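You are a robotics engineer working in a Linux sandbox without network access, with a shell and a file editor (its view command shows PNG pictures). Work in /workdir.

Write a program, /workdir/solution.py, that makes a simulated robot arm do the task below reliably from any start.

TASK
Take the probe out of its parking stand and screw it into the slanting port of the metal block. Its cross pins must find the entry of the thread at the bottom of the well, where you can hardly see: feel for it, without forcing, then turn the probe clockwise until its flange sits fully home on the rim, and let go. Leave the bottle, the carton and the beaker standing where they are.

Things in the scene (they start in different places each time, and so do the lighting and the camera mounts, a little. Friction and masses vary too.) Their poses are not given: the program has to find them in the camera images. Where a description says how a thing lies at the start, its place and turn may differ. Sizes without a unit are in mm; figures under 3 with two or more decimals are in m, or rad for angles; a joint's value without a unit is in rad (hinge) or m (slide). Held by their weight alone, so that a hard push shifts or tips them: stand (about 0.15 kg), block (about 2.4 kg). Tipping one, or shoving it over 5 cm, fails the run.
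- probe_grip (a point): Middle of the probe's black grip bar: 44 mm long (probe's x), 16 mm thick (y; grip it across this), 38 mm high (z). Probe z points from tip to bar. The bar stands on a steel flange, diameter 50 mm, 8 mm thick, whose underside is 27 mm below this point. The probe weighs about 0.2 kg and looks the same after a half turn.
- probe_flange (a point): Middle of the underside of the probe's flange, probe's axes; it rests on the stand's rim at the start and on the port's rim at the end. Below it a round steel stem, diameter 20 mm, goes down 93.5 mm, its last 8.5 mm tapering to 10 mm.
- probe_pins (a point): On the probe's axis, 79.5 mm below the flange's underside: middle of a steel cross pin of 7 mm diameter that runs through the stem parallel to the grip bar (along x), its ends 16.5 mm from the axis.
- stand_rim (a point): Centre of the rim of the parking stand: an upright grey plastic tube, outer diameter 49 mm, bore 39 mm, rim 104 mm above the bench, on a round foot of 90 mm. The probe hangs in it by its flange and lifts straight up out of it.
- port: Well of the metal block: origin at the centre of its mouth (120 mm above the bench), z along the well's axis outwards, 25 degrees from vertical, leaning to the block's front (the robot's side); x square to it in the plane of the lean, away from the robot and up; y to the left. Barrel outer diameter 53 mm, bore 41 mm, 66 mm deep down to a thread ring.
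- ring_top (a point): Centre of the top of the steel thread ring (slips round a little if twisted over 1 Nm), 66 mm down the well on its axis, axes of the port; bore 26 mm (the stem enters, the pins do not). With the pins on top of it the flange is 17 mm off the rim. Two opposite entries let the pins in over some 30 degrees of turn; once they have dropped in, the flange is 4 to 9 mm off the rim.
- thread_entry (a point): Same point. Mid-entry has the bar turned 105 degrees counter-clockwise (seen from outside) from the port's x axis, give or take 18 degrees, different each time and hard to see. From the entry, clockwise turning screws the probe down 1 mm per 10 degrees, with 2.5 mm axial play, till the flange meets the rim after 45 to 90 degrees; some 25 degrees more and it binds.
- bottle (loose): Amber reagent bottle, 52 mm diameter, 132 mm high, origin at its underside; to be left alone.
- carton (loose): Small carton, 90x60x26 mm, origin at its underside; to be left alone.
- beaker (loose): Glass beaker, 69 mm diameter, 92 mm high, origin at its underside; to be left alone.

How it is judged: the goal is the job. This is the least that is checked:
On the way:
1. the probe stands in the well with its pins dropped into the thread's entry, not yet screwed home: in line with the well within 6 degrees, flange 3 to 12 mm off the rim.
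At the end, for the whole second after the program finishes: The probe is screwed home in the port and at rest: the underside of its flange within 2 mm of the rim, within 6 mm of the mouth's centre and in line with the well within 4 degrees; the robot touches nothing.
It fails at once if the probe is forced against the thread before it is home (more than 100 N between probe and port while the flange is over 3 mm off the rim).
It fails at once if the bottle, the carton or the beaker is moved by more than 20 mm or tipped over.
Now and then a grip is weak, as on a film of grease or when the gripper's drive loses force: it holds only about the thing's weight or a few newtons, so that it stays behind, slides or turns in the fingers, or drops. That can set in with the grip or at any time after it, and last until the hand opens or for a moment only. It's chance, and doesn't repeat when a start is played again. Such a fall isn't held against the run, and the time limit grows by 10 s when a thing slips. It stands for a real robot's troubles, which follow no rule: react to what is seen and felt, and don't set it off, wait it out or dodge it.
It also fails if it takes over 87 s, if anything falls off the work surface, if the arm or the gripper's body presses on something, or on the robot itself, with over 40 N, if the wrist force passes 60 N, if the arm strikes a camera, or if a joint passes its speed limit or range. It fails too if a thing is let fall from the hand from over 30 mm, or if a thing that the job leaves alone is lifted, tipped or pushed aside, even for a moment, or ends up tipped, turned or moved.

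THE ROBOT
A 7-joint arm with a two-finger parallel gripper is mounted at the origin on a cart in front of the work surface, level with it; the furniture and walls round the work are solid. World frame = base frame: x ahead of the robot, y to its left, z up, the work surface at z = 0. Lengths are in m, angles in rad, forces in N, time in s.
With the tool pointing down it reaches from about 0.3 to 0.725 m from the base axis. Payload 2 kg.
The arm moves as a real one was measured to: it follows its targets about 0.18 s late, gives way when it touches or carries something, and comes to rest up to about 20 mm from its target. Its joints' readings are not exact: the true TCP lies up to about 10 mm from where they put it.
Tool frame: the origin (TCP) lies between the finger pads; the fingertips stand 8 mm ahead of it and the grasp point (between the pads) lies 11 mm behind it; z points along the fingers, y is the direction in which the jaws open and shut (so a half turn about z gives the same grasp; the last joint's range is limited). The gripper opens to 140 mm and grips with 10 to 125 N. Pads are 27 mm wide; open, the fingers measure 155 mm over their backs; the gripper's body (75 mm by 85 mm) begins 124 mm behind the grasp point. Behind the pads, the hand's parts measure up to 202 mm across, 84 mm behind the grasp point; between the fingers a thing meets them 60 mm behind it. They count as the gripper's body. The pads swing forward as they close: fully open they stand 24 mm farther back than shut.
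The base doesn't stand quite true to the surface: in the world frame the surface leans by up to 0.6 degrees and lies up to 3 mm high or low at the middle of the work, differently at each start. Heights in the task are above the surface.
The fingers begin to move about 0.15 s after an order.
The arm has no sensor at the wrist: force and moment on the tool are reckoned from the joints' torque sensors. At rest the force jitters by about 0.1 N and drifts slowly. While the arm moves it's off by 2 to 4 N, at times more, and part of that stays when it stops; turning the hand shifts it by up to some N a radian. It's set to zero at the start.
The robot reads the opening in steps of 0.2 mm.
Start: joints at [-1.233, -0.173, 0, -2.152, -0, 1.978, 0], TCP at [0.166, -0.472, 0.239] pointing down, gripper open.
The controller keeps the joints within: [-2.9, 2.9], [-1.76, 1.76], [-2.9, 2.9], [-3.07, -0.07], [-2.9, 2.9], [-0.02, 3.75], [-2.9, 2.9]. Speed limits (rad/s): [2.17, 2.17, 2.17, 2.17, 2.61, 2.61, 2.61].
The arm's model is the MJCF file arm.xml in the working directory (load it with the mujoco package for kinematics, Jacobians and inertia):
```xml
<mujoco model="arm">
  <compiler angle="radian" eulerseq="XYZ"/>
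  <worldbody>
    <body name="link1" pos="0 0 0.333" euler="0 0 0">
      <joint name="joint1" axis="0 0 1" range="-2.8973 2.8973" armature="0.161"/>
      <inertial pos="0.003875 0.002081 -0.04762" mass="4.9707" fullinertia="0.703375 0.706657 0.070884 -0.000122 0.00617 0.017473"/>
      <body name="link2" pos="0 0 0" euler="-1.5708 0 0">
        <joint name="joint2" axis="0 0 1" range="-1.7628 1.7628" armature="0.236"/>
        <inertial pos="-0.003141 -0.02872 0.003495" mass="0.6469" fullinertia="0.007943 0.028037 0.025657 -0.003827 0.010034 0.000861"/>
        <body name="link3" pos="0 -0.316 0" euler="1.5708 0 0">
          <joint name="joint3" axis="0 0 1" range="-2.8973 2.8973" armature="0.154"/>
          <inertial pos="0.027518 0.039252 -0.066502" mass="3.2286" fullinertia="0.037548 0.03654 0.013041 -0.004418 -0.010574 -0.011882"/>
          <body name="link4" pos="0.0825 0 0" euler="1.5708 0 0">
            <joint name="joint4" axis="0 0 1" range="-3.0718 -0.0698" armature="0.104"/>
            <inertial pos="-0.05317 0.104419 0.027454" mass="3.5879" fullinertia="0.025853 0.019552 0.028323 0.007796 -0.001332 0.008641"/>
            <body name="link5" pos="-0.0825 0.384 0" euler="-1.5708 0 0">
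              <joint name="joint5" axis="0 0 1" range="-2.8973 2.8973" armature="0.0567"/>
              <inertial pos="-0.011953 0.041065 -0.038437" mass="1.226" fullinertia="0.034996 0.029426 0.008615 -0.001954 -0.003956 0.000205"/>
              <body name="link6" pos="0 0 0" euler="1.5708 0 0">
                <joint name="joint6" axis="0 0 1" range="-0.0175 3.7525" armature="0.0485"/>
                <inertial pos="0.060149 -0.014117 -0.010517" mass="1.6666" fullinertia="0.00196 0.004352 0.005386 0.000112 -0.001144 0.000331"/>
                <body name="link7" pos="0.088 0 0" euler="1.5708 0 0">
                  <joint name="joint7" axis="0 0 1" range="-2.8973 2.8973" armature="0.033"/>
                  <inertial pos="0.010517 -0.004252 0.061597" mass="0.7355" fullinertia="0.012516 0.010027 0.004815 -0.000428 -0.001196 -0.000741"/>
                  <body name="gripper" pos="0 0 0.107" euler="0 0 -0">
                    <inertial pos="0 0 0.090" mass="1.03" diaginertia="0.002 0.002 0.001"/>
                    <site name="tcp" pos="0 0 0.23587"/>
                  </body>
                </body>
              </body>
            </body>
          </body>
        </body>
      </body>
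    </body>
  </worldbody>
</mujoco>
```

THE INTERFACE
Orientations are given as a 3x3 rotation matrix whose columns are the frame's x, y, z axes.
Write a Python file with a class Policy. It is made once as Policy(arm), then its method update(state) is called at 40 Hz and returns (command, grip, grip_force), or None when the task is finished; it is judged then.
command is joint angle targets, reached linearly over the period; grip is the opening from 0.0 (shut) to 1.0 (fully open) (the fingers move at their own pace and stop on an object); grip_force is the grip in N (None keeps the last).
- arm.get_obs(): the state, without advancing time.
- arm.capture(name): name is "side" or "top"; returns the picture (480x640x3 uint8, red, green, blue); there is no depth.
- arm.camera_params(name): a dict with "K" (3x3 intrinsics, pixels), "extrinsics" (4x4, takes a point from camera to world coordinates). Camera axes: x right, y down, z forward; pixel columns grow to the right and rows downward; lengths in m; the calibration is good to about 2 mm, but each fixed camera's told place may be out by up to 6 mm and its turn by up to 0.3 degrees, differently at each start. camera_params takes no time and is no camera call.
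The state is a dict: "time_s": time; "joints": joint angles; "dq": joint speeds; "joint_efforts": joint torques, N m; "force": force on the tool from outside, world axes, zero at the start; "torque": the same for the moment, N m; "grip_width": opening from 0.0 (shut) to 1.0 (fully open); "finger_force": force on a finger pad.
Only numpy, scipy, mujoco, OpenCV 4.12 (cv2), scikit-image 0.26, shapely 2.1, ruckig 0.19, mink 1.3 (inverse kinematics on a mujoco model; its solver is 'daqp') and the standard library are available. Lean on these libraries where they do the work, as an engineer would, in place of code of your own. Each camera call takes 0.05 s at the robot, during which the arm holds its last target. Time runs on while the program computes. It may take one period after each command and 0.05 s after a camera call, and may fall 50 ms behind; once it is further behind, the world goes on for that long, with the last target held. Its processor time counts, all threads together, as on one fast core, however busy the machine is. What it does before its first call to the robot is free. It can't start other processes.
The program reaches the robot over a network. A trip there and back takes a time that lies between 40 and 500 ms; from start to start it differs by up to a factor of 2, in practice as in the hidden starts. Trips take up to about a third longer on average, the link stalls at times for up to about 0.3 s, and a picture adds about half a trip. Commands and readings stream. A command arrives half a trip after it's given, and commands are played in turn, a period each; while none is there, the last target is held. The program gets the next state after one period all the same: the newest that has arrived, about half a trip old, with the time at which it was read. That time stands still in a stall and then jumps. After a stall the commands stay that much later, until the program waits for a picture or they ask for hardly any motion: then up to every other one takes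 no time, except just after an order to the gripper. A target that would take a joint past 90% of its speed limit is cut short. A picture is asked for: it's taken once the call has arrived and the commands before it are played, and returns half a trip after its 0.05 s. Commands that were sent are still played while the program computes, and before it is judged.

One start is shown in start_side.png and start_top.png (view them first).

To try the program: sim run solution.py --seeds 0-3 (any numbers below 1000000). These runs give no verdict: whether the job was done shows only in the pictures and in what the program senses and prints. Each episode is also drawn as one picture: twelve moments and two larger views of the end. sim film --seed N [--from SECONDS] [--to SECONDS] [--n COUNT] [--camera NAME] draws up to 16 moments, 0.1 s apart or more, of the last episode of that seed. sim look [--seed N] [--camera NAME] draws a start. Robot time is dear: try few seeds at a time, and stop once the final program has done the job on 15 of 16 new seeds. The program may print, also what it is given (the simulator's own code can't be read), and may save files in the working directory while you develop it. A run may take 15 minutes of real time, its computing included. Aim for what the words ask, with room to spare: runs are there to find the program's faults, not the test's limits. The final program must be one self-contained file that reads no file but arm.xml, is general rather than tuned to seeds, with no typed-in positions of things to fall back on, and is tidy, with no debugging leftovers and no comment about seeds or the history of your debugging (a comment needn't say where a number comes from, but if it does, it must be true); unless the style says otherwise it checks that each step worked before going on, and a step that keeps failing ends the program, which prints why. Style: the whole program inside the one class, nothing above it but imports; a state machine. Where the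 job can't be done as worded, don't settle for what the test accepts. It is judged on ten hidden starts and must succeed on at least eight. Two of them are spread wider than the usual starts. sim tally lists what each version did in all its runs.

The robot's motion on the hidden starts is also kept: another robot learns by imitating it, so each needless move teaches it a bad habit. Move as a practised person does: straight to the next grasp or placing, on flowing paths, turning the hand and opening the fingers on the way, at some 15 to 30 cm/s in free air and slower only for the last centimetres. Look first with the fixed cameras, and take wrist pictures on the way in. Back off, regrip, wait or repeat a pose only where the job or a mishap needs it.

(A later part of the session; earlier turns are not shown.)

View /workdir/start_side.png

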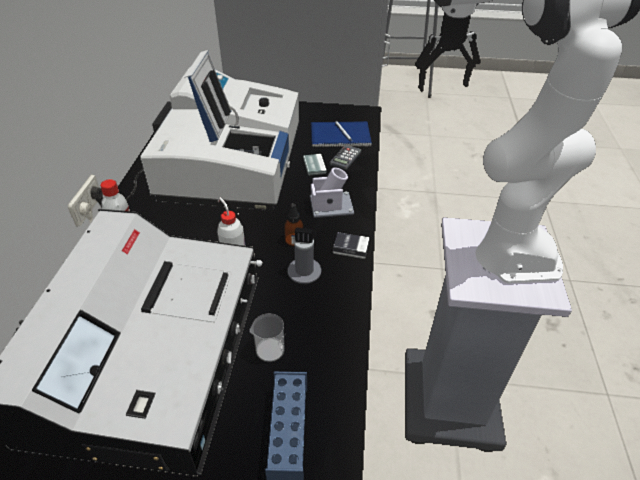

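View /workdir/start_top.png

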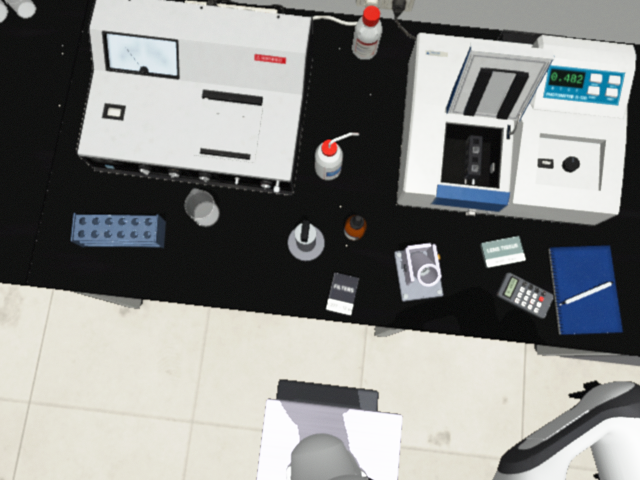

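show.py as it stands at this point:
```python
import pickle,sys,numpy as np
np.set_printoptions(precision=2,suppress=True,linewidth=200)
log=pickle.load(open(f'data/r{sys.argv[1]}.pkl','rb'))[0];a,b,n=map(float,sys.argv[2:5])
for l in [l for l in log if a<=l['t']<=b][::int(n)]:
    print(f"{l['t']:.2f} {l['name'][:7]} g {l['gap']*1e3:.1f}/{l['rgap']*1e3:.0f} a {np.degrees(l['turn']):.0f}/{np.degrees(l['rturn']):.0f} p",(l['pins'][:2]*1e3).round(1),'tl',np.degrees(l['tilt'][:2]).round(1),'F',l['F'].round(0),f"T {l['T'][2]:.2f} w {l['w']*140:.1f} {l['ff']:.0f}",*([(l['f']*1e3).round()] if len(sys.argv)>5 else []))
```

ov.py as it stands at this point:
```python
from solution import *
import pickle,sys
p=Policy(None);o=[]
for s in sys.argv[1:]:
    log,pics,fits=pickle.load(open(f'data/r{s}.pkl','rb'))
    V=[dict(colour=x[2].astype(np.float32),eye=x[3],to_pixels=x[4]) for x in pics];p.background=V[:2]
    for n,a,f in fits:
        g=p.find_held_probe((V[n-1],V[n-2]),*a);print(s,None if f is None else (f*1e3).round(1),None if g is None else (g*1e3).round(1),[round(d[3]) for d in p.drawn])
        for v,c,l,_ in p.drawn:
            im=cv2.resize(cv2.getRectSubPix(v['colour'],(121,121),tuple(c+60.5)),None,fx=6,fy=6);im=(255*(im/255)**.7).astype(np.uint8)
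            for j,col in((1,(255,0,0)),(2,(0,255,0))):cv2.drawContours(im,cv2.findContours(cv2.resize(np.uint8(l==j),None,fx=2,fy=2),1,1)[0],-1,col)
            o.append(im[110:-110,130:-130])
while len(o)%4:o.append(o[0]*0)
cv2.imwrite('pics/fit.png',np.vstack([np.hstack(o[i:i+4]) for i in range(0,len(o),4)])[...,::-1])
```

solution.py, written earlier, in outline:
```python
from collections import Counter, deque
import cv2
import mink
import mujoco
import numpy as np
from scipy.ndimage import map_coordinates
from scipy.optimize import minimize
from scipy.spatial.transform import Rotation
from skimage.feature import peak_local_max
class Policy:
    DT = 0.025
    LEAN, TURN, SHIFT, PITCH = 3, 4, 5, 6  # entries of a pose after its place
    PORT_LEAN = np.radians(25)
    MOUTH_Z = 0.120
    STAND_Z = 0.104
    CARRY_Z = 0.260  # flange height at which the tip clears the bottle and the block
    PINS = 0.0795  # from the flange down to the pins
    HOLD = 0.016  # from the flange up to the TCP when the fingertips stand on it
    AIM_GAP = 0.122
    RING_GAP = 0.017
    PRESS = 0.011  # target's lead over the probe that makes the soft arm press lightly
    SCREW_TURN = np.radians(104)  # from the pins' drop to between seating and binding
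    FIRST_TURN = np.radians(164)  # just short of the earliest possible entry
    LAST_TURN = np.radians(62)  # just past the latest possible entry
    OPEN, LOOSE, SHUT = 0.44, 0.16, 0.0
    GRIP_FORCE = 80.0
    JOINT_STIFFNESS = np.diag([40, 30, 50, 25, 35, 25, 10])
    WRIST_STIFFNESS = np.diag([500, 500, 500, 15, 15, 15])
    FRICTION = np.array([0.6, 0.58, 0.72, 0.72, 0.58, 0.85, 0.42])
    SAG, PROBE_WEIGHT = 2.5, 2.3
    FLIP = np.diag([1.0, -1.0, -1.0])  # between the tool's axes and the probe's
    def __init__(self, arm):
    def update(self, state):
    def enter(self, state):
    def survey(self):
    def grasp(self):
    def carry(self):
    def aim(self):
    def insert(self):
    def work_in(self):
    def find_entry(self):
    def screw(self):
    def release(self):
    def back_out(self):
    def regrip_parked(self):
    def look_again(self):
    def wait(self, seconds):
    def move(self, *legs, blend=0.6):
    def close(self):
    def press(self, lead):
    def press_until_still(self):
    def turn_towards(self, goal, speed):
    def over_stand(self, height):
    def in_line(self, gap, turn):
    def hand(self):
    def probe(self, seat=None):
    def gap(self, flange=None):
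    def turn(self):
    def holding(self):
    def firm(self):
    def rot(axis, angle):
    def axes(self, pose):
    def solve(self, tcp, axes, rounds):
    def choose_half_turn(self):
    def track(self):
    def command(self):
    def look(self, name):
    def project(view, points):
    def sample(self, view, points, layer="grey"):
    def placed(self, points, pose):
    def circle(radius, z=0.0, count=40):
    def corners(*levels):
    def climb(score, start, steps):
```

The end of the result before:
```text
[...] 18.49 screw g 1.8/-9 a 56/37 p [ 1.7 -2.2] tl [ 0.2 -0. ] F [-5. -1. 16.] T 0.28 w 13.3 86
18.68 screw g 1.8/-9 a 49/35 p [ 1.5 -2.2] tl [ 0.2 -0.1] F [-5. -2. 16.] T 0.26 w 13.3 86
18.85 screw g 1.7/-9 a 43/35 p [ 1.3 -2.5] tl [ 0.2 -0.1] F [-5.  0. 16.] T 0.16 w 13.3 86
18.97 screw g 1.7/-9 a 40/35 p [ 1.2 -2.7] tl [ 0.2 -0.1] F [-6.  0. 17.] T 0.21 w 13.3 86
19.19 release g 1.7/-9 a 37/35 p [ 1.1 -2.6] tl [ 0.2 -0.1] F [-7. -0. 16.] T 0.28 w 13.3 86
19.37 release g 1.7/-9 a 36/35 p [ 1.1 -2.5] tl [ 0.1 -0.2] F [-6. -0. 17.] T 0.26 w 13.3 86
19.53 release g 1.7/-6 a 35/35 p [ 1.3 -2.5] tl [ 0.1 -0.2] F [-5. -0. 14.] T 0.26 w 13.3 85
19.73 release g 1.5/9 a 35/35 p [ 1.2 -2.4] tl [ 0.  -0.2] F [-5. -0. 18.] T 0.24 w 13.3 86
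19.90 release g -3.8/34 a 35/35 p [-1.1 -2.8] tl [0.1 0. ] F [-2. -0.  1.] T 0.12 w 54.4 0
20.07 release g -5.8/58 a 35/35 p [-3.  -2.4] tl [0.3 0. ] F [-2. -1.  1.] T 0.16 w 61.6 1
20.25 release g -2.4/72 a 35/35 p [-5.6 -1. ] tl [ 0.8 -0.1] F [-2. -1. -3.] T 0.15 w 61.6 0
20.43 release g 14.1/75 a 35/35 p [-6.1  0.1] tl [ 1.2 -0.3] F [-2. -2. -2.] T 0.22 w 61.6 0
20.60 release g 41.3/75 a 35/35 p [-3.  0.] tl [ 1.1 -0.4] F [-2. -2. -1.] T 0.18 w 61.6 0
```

```bash
cd /workdir; python show.py 1 11.5 15.1 6; for s in 3 4; do python show.py $s 14 19.5 7; done; python ov.py 0 1 2 3 4; python - <<'E'
import cv2,numpy as np
o=[cv2.resize(cv2.imread(f'pics/film_29_{s}.png')[790:980,820:1000],None,fx=2.5,fy=2.5,interpolation=cv2.INTER_CUBIC) for s in(1,2,3,4)]
cv2.imwrite('pics/end.png',np.hstack(o))
E
```

View /workdir/pics/fit.png

View /workdir/pics/end.png

```text
11.52 insert g 121.6/112 a 164/164 p [-10.8  14.3] tl [ 0.3 -0.2] F [-7.  4.  0.] T 0.04 w 13.7 74
11.67 insert g 121.7/107 a 164/164 p [-11.2  13.8] tl [ 0.1 -0.1] F [-8.  4. -0.] T 0.08 w 13.7 74
11.78 insert g 120.9/101 a 164/164 p [-10.   12.7] tl [-0.  -0.1] F [-8.  4. -1.] T 0.07 w 13.7 74
11.96 insert g 116.3/96 a 164/164 p [-6.2  8.7] tl [-0.3 -0.2] F [-7.  3. -0.] T 0.08 w 13.7 74
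12.11 insert g 110.6/91 a 164/164 p [-4.   4.6] tl [-0.3 -0.1] F [-7.  3. -0.] T 0.11 w 13.7 74
12.26 insert g 105.3/86 a 164/164 p [-2.1  1.7] tl [-0.3 -0. ] F [-7.  4.  0.] T 0.08 w 13.7 74
12.41 insert g 100.2/80 a 164/164 p [-0.6 -0. ] tl [-0.2 -0.1] F [-7.  3.  1.] T 0.07 w 13.7 74
12.56 insert g 95.5/75 a 164/164 p [ 0.5 -0.7] tl [-0.2 -0. ] F [-7.  4.  2.] T 0.03 w 13.7 74
12.72 insert g 90.7/70 a 164/164 p [ 1.6 -0.8] tl [-0.2  0.1] F [-7.  5.  2.] T -0.02 w 13.7 74
12.83 insert g 87.0/65 a 164/164 p [ 2.3 -0.9] tl [-0.1  0.1] F [-7.  4.  1.] T 0.01 w 13.7 74
13.01 insert g 81.1/59 a 164/164 p [ 2.7 -0.9] tl [-0.1  0.1] F [-7.  3.  1.] T 0.04 w 13.7 74
13.16 insert g 75.7/54 a 164/164 p [ 2.5 -0.8] tl [-0.   0.1] F [-7.  4.  1.] T 0.05 w 13.7 74
13.32 insert g 70.2/49 a 164/164 p [ 2.4 -0.6] tl [0.  0.1] F [-6.  5.  1.] T -0.05 w 13.7 74
13.46 insert g 65.3/44 a 164/164 p [ 2.2 -0.6] tl [0.  0.1] F [-6.  4.  1.] T -0.08 w 13.7 74
13.62 insert g 59.8/38 a 164/164 p [ 2.  -0.6] tl [0.  0.1] F [-6.  4.  1.] T -0.02 w 13.7 74
13.77 insert g 54.7/33 a 164/164 p [ 1.7 -0.5] tl [0.  0.1] F [-6.  5. -1.] T -0.07 w 13.7 74
13.91 insert g 49.8/28 a 164/164 p [ 1.5 -0.4] tl [-0.   0.1] F [-7.  5. -1.] T -0.06 w 13.7 74
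14.06 insert g 44.5/23 a 164/164 p [ 1.1 -0.3] tl [-0.  0.] F [-6.  5. -0.] T -0.10 w 13.7 74
14.18 insert g 40.2/17 a 164/164 p [ 0.9 -0.2] tl [-0.  0.] F [-6.  5. -1.] T -0.07 w 13.7 74
14.34 insert g 34.8/12 a 164/164 p [ 0.7 -0. ] tl [-0.  0.] F [-7.  5.  0.] T -0.03 w 13.7 74
14.52 insert g 28.7/8 a 164/164 p [0.4 0.2] tl [-0. -0.] F [-8.  5. -0.] T -0.03 w 13.7 74
14.66 insert g 23.8/6 a 164/164 p [0.3 0.2] tl [-0.  -0.1] F [-7.  5. -1.] T -0.06 w 13.7 74
14.82 insert g 19.0/6 a 164/164 p [1.7 0.5] tl [-0.2 -0.1] F [-8.  4. 10.] T -0.03 w 13.7 79
14.97 insert g 19.1/7 a 164/164 p [ 5.2 -0.7] tl [-0.7 -0.1] F [-9.  5.  9.] T -0.06 w 13.7 78
14.00 find_en g 17.0/4 a 164/158 p [1.2 0.9] tl [-0.5  0.1] F [-6. -3.  9.] T 0.09 w 13.7 79
14.18 find_en g 16.9/4 a 164/153 p [1.2 0.8] tl [-0.5  0.1] F [-6. -3.  9.] T 0.09 w 13.7 79
14.35 find_en g 17.0/4 a 162/147 p [1.3 1.3] tl [-0.5  0.1] F [-6. -3.  9.] T 0.13 w 13.7 79
14.52 find_en g 16.9/4 a 158/142 p [1.4 2.3] tl [-0.4 -0. ] F [-7. -3.  9.] T 0.19 w 13.7 79
14.70 find_en g 16.9/4 a 152/136 p [1.2 3.3] tl [-0.4 -0.1] F [-8. -2.  9.] T 0.23 w 13.7 79
14.88 find_en g 16.9/4 a 147/131 p [0.9 4. ] tl [-0.3 -0.2] F [-7. -4. 10.] T 0.26 w 13.7 79
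15.04 find_en g 16.9/4 a 141/125 p [0.9 4.3] tl [-0.3 -0.2] F [-8. -4.  9.] T 0.31 w 13.7 79
15.22 find_en g 16.6/4 a 135/120 p [1.1 4.2] tl [-0.2 -0.2] F [-6. -4.  8.] T 0.19 w 13.7 79
15.39 find_en g 13.4/3 a 130/114 p [-0.1  0.7] tl [0.1 0.1] F [-3. -3. -2.] T 0.16 w 13.7 78
15.56 screw g 8.2/-0 a 125/108 p [-0.5 -0.3] tl [0.5 0.3] F [-4. -4.  4.] T 0.17 w 13.7 79
15.74 screw g 8.2/-2 a 119/101 p [0.3 0.8] tl [0.4 0.3] F [-2. -3. -1.] T 0.09 w 13.7 78
15.92 screw g 7.8/-3 a 113/94 p [1.3 1.8] tl [0.3 0.2] F [-3. -4.  4.] T 0.11 w 13.7 79
16.09 screw g 7.5/-3 a 106/87 p [2.3 2.8] tl [0.1 0.1] F [-6. -5.  4.] T 0.17 w 13.7 79
16.27 screw g 6.9/-4 a 99/80 p [2.8 3.9] tl [0. 0.] F [-6. -4.  6.] T 0.13 w 13.7 79
16.45 screw g 6.1/-4 a 92/73 p [3.  4.7] tl [-0.  -0.1] F [-6. -4.  6.] T 0.14 w 13.7 79
16.62 screw g 5.3/-5 a 85/66 p [3.2 5.2] tl [-0.  -0.2] F [-7. -3.  4.] T 0.17 w 13.7 79
16.80 screw g 4.2/-6 a 78/59 p [3.2 5.7] tl [-0.  -0.2] F [-7. -3.  3.] T 0.18 w 13.7 79
16.96 screw g 3.2/-7 a 72/52 p [3.2 5.8] tl [-0.  -0.2] F [-6. -1.  4.] T 0.16 w 13.7 79
17.13 screw g 2.4/-8 a 65/44 p [3.5 5.7] tl [-0.1 -0.3] F [-4. -1.  4.] T 0.09 w 13.7 79
17.31 screw g 1.7/-9 a 58/37 p [3.7 5.5] tl [-0.1 -0.2] F [-4. -1.  4.] T 0.09 w 13.7 79
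17.49 screw g 1.0/-9 a 50/31 p [4.2 5.1] tl [-0.2 -0.2] F [-5. -1.  4.] T 0.12 w 13.7 79
17.68 screw g 0.7/-10 a 43/27 p [4.2 5.4] tl [-0.2 -0.2] F [-5. -2.  5.] T 0.10 w 13.7 79
17.84 screw g 0.7/-10 a 37/25 p [3.9 5.8] tl [-0.2 -0.1] F [-5. -2.  7.] T 0.12 w 13.7 79
18.00 screw g 0.7/-10 a 32/25 p [4.1 5.7] tl [-0.3 -0.1] F [-6. -2.  8.] T 0.11 w 13.7 79
18.20 screw g 0.7/-10 a 27/24 p [4.2 5.6] tl [-0.3 -0.1] F [-6. -4.  9.] T 0.03 w 13.7 79
18.38 release g 0.7/-10 a 25/24 p [4.3 5.7] tl [-0.3 -0.1] F [-5. -5.  9.] T 0.04 w 13.7 79
18.54 release g 0.6/-9 a 25/24 p [4.3 5.6] tl [-0.3 -0.2] F [-5. -5.  9.] T 0.04 w 13.7 79
18.73 release g 0.3/-0 a 25/24 p [3.7 4.9] tl [-0.1 -0. ] F [-1. -3. -0.] T -0.07 w 17.8 0
18.90 release g -2.9/22 a 24/24 p [3.  4.9] tl [0.2 0.1] F [-1. -2. -1.] T -0.02 w 60.1 0
19.07 release g -5.3/48 a 24/24 p [1.9 3.4] tl [0.5 0.2] F [-1. -2. -1.] T -0.02 w 61.6 0
19.24 release g -1.0/68 a 24/24 p [-1.3  3.9] tl [1.1 0.3] F [-2. -2. -2.] T -0.01 w 61.6 0
19.42 release g 17.8/75 a 24/24 p [-2.1  4.3] tl [1.4 0.5] F [-3. -2. -2.] T -0.01 w 61.6 0
14.00 insert g 42.1/21 a 164/164 p [-0.6 -0.2] tl [0. 0.] F [ 3.  2. -2.] T -0.02 w 13.7 78
14.17 insert g 36.3/15 a 164/164 p [-0.5 -0.1] tl [0. 0.] F [ 2.  1. -2.] T 0.01 w 13.7 78
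14.35 insert g 30.0/9 a 164/164 p [-0.3  0.1] tl [0. 0.] F [ 1.  2. -2.] T -0.04 w 13.7 78
14.53 insert g 24.1/6 a 164/164 p [-0.3  0.2] tl [0.1 0. ] F [ 2.  2. -2.] T -0.04 w 13.7 78
14.69 insert g 19.4/6 a 164/164 p [1.1 0.5] tl [-0.1 -0. ] F [-1.  2. 11.] T -0.04 w 13.7 80
14.83 insert g 19.5/7 a 164/164 p [2.8 0.1] tl [-0.3 -0. ] F [-1.  1.  8.] T -0.03 w 13.7 79
15.03 find_en g 16.9/4 a 164/161 p [ 3.5 -0. ] tl [-0.4 -0.1] F [-2. -0.  9.] T -0.02 w 13.7 79
15.22 find_en g 16.9/4 a 164/156 p [3.5 0. ] tl [-0.4 -0.1] F [-2. -0.  9.] T -0.02 w 13.7 79
15.36 find_en g 16.9/4 a 164/151 p [ 3.5 -0.1] tl [-0.4 -0.1] F [-2. -0.  9.] T -0.01 w 13.7 79
15.57 find_en g 16.8/4 a 162/145 p [ 3.5 -0.4] tl [-0.4 -0.1] F [-0.  0.  7.] T 0.06 w 13.7 79
15.74 find_en g 16.0/4 a 158/140 p [ 3.6 -0. ] tl [-0.3 -0.1] F [-0.  1.  5.] T -0.02 w 13.7 79
15.93 find_en g 14.5/3 a 152/134 p [ 3.7 -0.1] tl [-0.1 -0. ] F [-0. -0.  5.] T 0.01 w 13.7 79
16.09 find_en g 12.3/1 a 147/128 p [3.8 0.5] tl [ 0.1 -0. ] F [-0. -0.  1.] T -0.03 w 13.7 78
16.26 screw g 9.7/-0 a 142/122 p [4.2 1.1] tl [ 0.3 -0.1] F [-4. -1.  6.] T 0.05 w 13.7 79
16.42 screw g 9.7/-1 a 137/115 p [4.4 1.3] tl [ 0.3 -0.1] F [-2. -1.  3.] T 0.09 w 13.7 79
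16.62 screw g 9.2/-1 a 131/108 p [4.3 1.3] tl [ 0.3 -0.1] F [-2.  1.  3.] T -0.07 w 13.7 79
16.79 screw g 8.5/-2 a 125/101 p [4.5 0.9] tl [ 0.3 -0.1] F [-3.  1.  5.] T -0.04 w 13.7 79
16.94 screw g 8.1/-3 a 119/94 p [4.7 1.1] tl [ 0.3 -0.1] F [-4.  1.  6.] T 0.01 w 13.7 79
17.14 screw g 7.7/-3 a 111/87 p [5.1 1.5] tl [ 0.2 -0. ] F [-4.  1.  6.] T -0.02 w 13.7 79
17.32 screw g 7.0/-3 a 104/80 p [5.  1.2] tl [ 0.2 -0. ] F [-4.  2.  6.] T -0.04 w 13.7 79
17.49 screw g 6.4/-4 a 97/73 p [5.  1.1] tl [0.1 0. ] F [-2.  3.  4.] T -0.17 w 13.7 79
17.66 screw g 5.8/-5 a 91/66 p [5.  1.2] tl [0.1 0. ] F [-2.  4.  5.] T -0.17 w 13.7 79
17.84 screw g 5.1/-5 a 83/59 p [5. 1.] tl [0.1 0.1] F [-2.  4.  5.] T -0.13 w 13.7 79
18.02 screw g 4.5/-6 a 76/52 p [5.1 1.2] tl [0.1 0.1] F [-2.  3.  4.] T -0.08 w 13.7 79
18.19 screw g 3.8/-7 a 69/46 p [5.1 1.3] tl [0.1 0.1] F [-2.  3.  5.] T -0.09 w 13.7 79
18.38 screw g 3.1/-7 a 62/43 p [5.4 1.5] tl [0.1 0.1] F [-1.  3.  3.] T -0.11 w 13.7 79
18.52 screw g 2.4/-8 a 56/41 p [5.3 1.7] tl [0.1 0. ] F [-2.  3.  3.] T -0.06 w 13.7 79
18.70 screw g 1.7/-9 a 50/41 p [5.4 1.8] tl [0.1 0. ] F [-3.  4.  4.] T 0.05 w 13.7 79
18.89 screw g 1.2/-9 a 45/41 p [5.6 1.8] tl [0.1 0. ] F [-2.  4.  6.] T 0.03 w 13.7 79
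19.06 release g 1.2/-10 a 43/41 p [5.7 1.9] tl [ 0.1 -0. ] F [-2.  5.  6.] T 0.06 w 13.7 79
19.25 release g 1.2/-10 a 42/41 p [5.9 2.1] tl [ 0.1 -0.1] F [-3.  5.  7.] T 0.13 w 13.7 79
19.43 release g 1.2/-6 a 41/41 p [5.9 2.1] tl [ 0.1 -0.1] F [-3.  5.  7.] T 0.11 w 13.7 79
0 [  3.1 -10.3  -0.8   1.2   3. ] [ 3.5 -6.   0.8 -1.   3.9] [361, 495]
1 [-11.8   9.8  -1.5  -5.9  -6.4] [-11.8   9.8  -1.5  -5.9  -6.4] [192, 296]
2 [-1.  12.  -1.2  8.7 -0.5] [-1.  12.  -1.2  8.7 -0.5] [300, 473]
3 [ -4.2  -1.8   0.2  -1.  -10.8] [ -4.2  -1.8   0.2  -1.  -10.8] [344, 647]
4 [-1.   7.7  0.6 -1.   7.9] [-1.   7.7  0.6 -1.   7.9] [217, 371]
```

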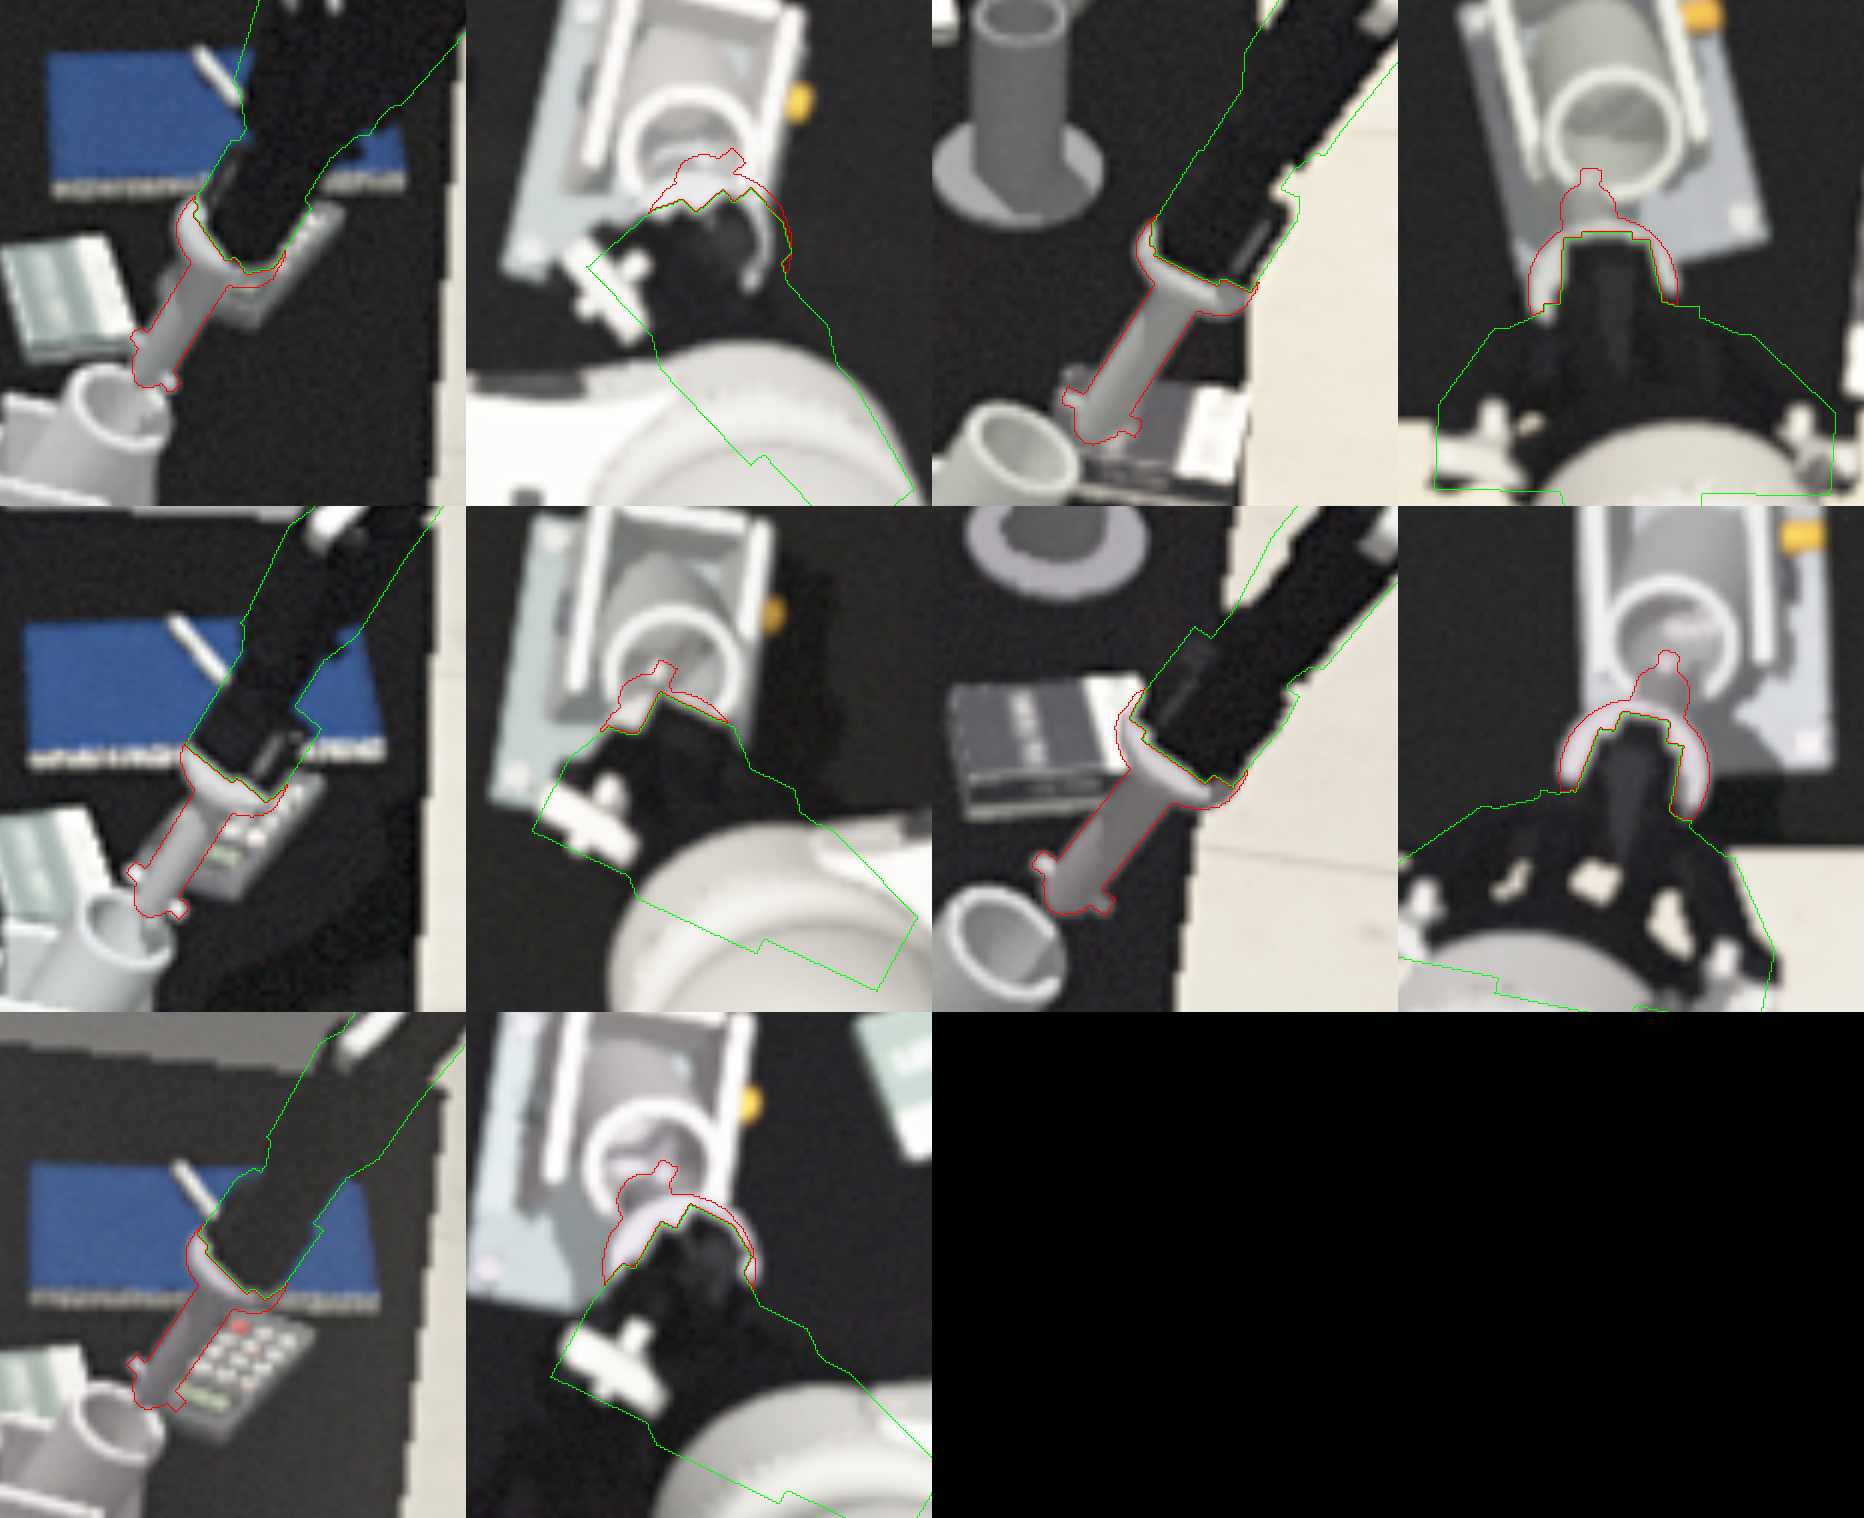

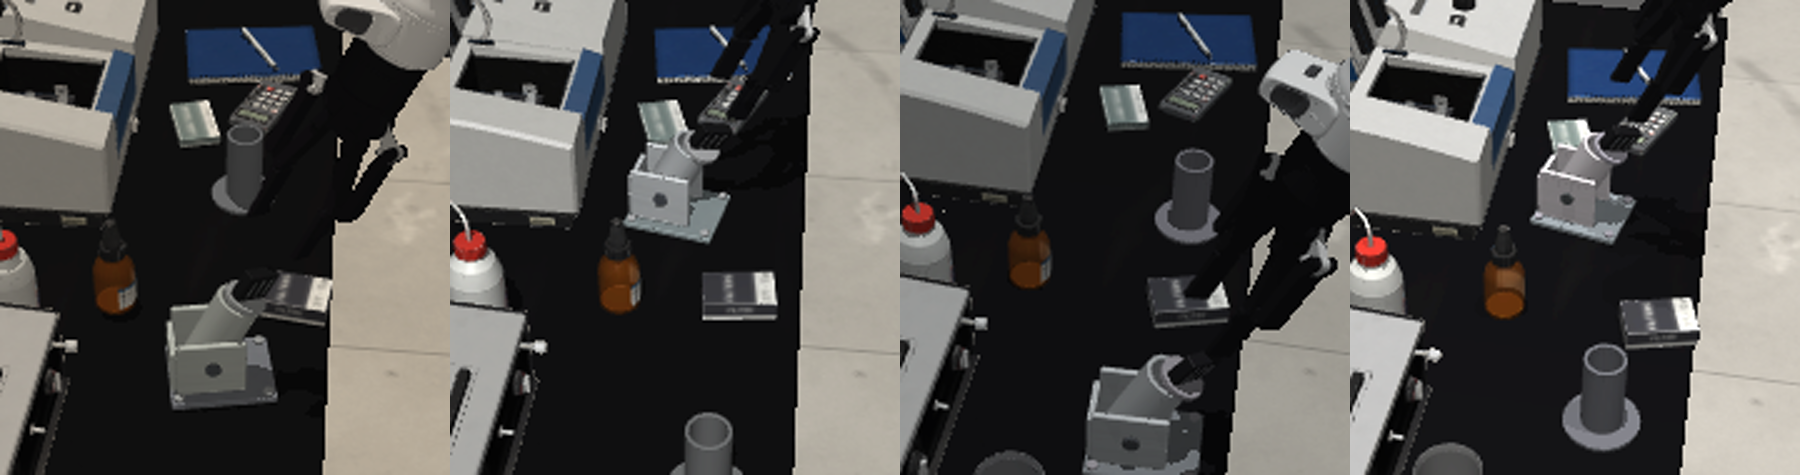

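```bash
cd /workdir; cat > prof.py <<'E'
from solution import *
import pickle,sys
class P(Policy):
    def climb(s,score,a,b):
        s.sc=score;r=Policy.climb(score,a,b);print('climb',(a*1e3).round(1),(r*1e3).round(1),score(r));return r
    def held_probe_evidence(s,*a):
        r=super().held_probe_evidence(*a);o.append(np.hstack(r[1:]));return r
p=P(None);o=[]
for s in sys.argv[1:]:
    log,pics,fits=pickle.load(open(f'data/r{s}.pkl','rb'))
    V=[dict(colour=x[2].astype(np.float32),eye=x[3],to_pixels=x[4]) for x in pics];p.background=V[:2]
    n,a,f=fits[0];g=p.find_held_probe((V[n-1],V[n-2]),*a);d=a[0]-V[0]['eye'];d/=np.linalg.norm(d)
    for t in np.arange(-.016,.01,.002):
        x=g.copy();x[:3]+=t*d;p.sc(x);print((x*1e3).round(1),round(p.drawn[0][3]),round(p.drawn[1][3]-p.drawn[0][3]))
cv2.imwrite('pics/fit.png',cv2.resize(np.vstack(o)*160+128,None,fx=1.5,fy=1.5))
E
python prof.py 0
```

View /workdir/pics/fit.png

```text
climb [ 6. -6.  0.  0.  0.] [ 3.5 -6.   0.8 -1.   3.9] 495.13676299318456
climb [ 3.5 -6.   0.8 -1.   3.9] [ 3.5 -6.   0.8 -1.   3.9] 495.13676299318456
[ 2.6  7.2  9.8 -1.   3.9] 349 115
[ 2.8  5.6  8.6 -1.   3.9] 350 122
[ 2.9  3.9  7.5 -1.   3.9] 352 126
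[ 3.   2.3  6.4 -1.   3.9] 353 128
[ 3.1  0.6  5.3 -1.   3.9] 356 127
[ 3.2 -1.   4.1 -1.   3.9] 357 127
[ 3.3 -2.7  3.  -1.   3.9] 358 129
[ 3.4 -4.3  1.9 -1.   3.9] 360 131
[ 3.5 -6.   0.8 -1.   3.9] 361 134
[ 3.7 -7.6 -0.4 -1.   3.9] 361 133
[ 3.8 -9.3 -1.5 -1.   3.9] 360 132
[  3.9 -10.9  -2.6  -1.    3.9] 358 131
[  4.  -12.6  -3.7  -1.    3.9] 357 129
[ WARN:0@0.587] global loadsave.cpp:1063 imwrite_ Unsupported depth image for selected encoder is fallbacked to CV_8U.
```

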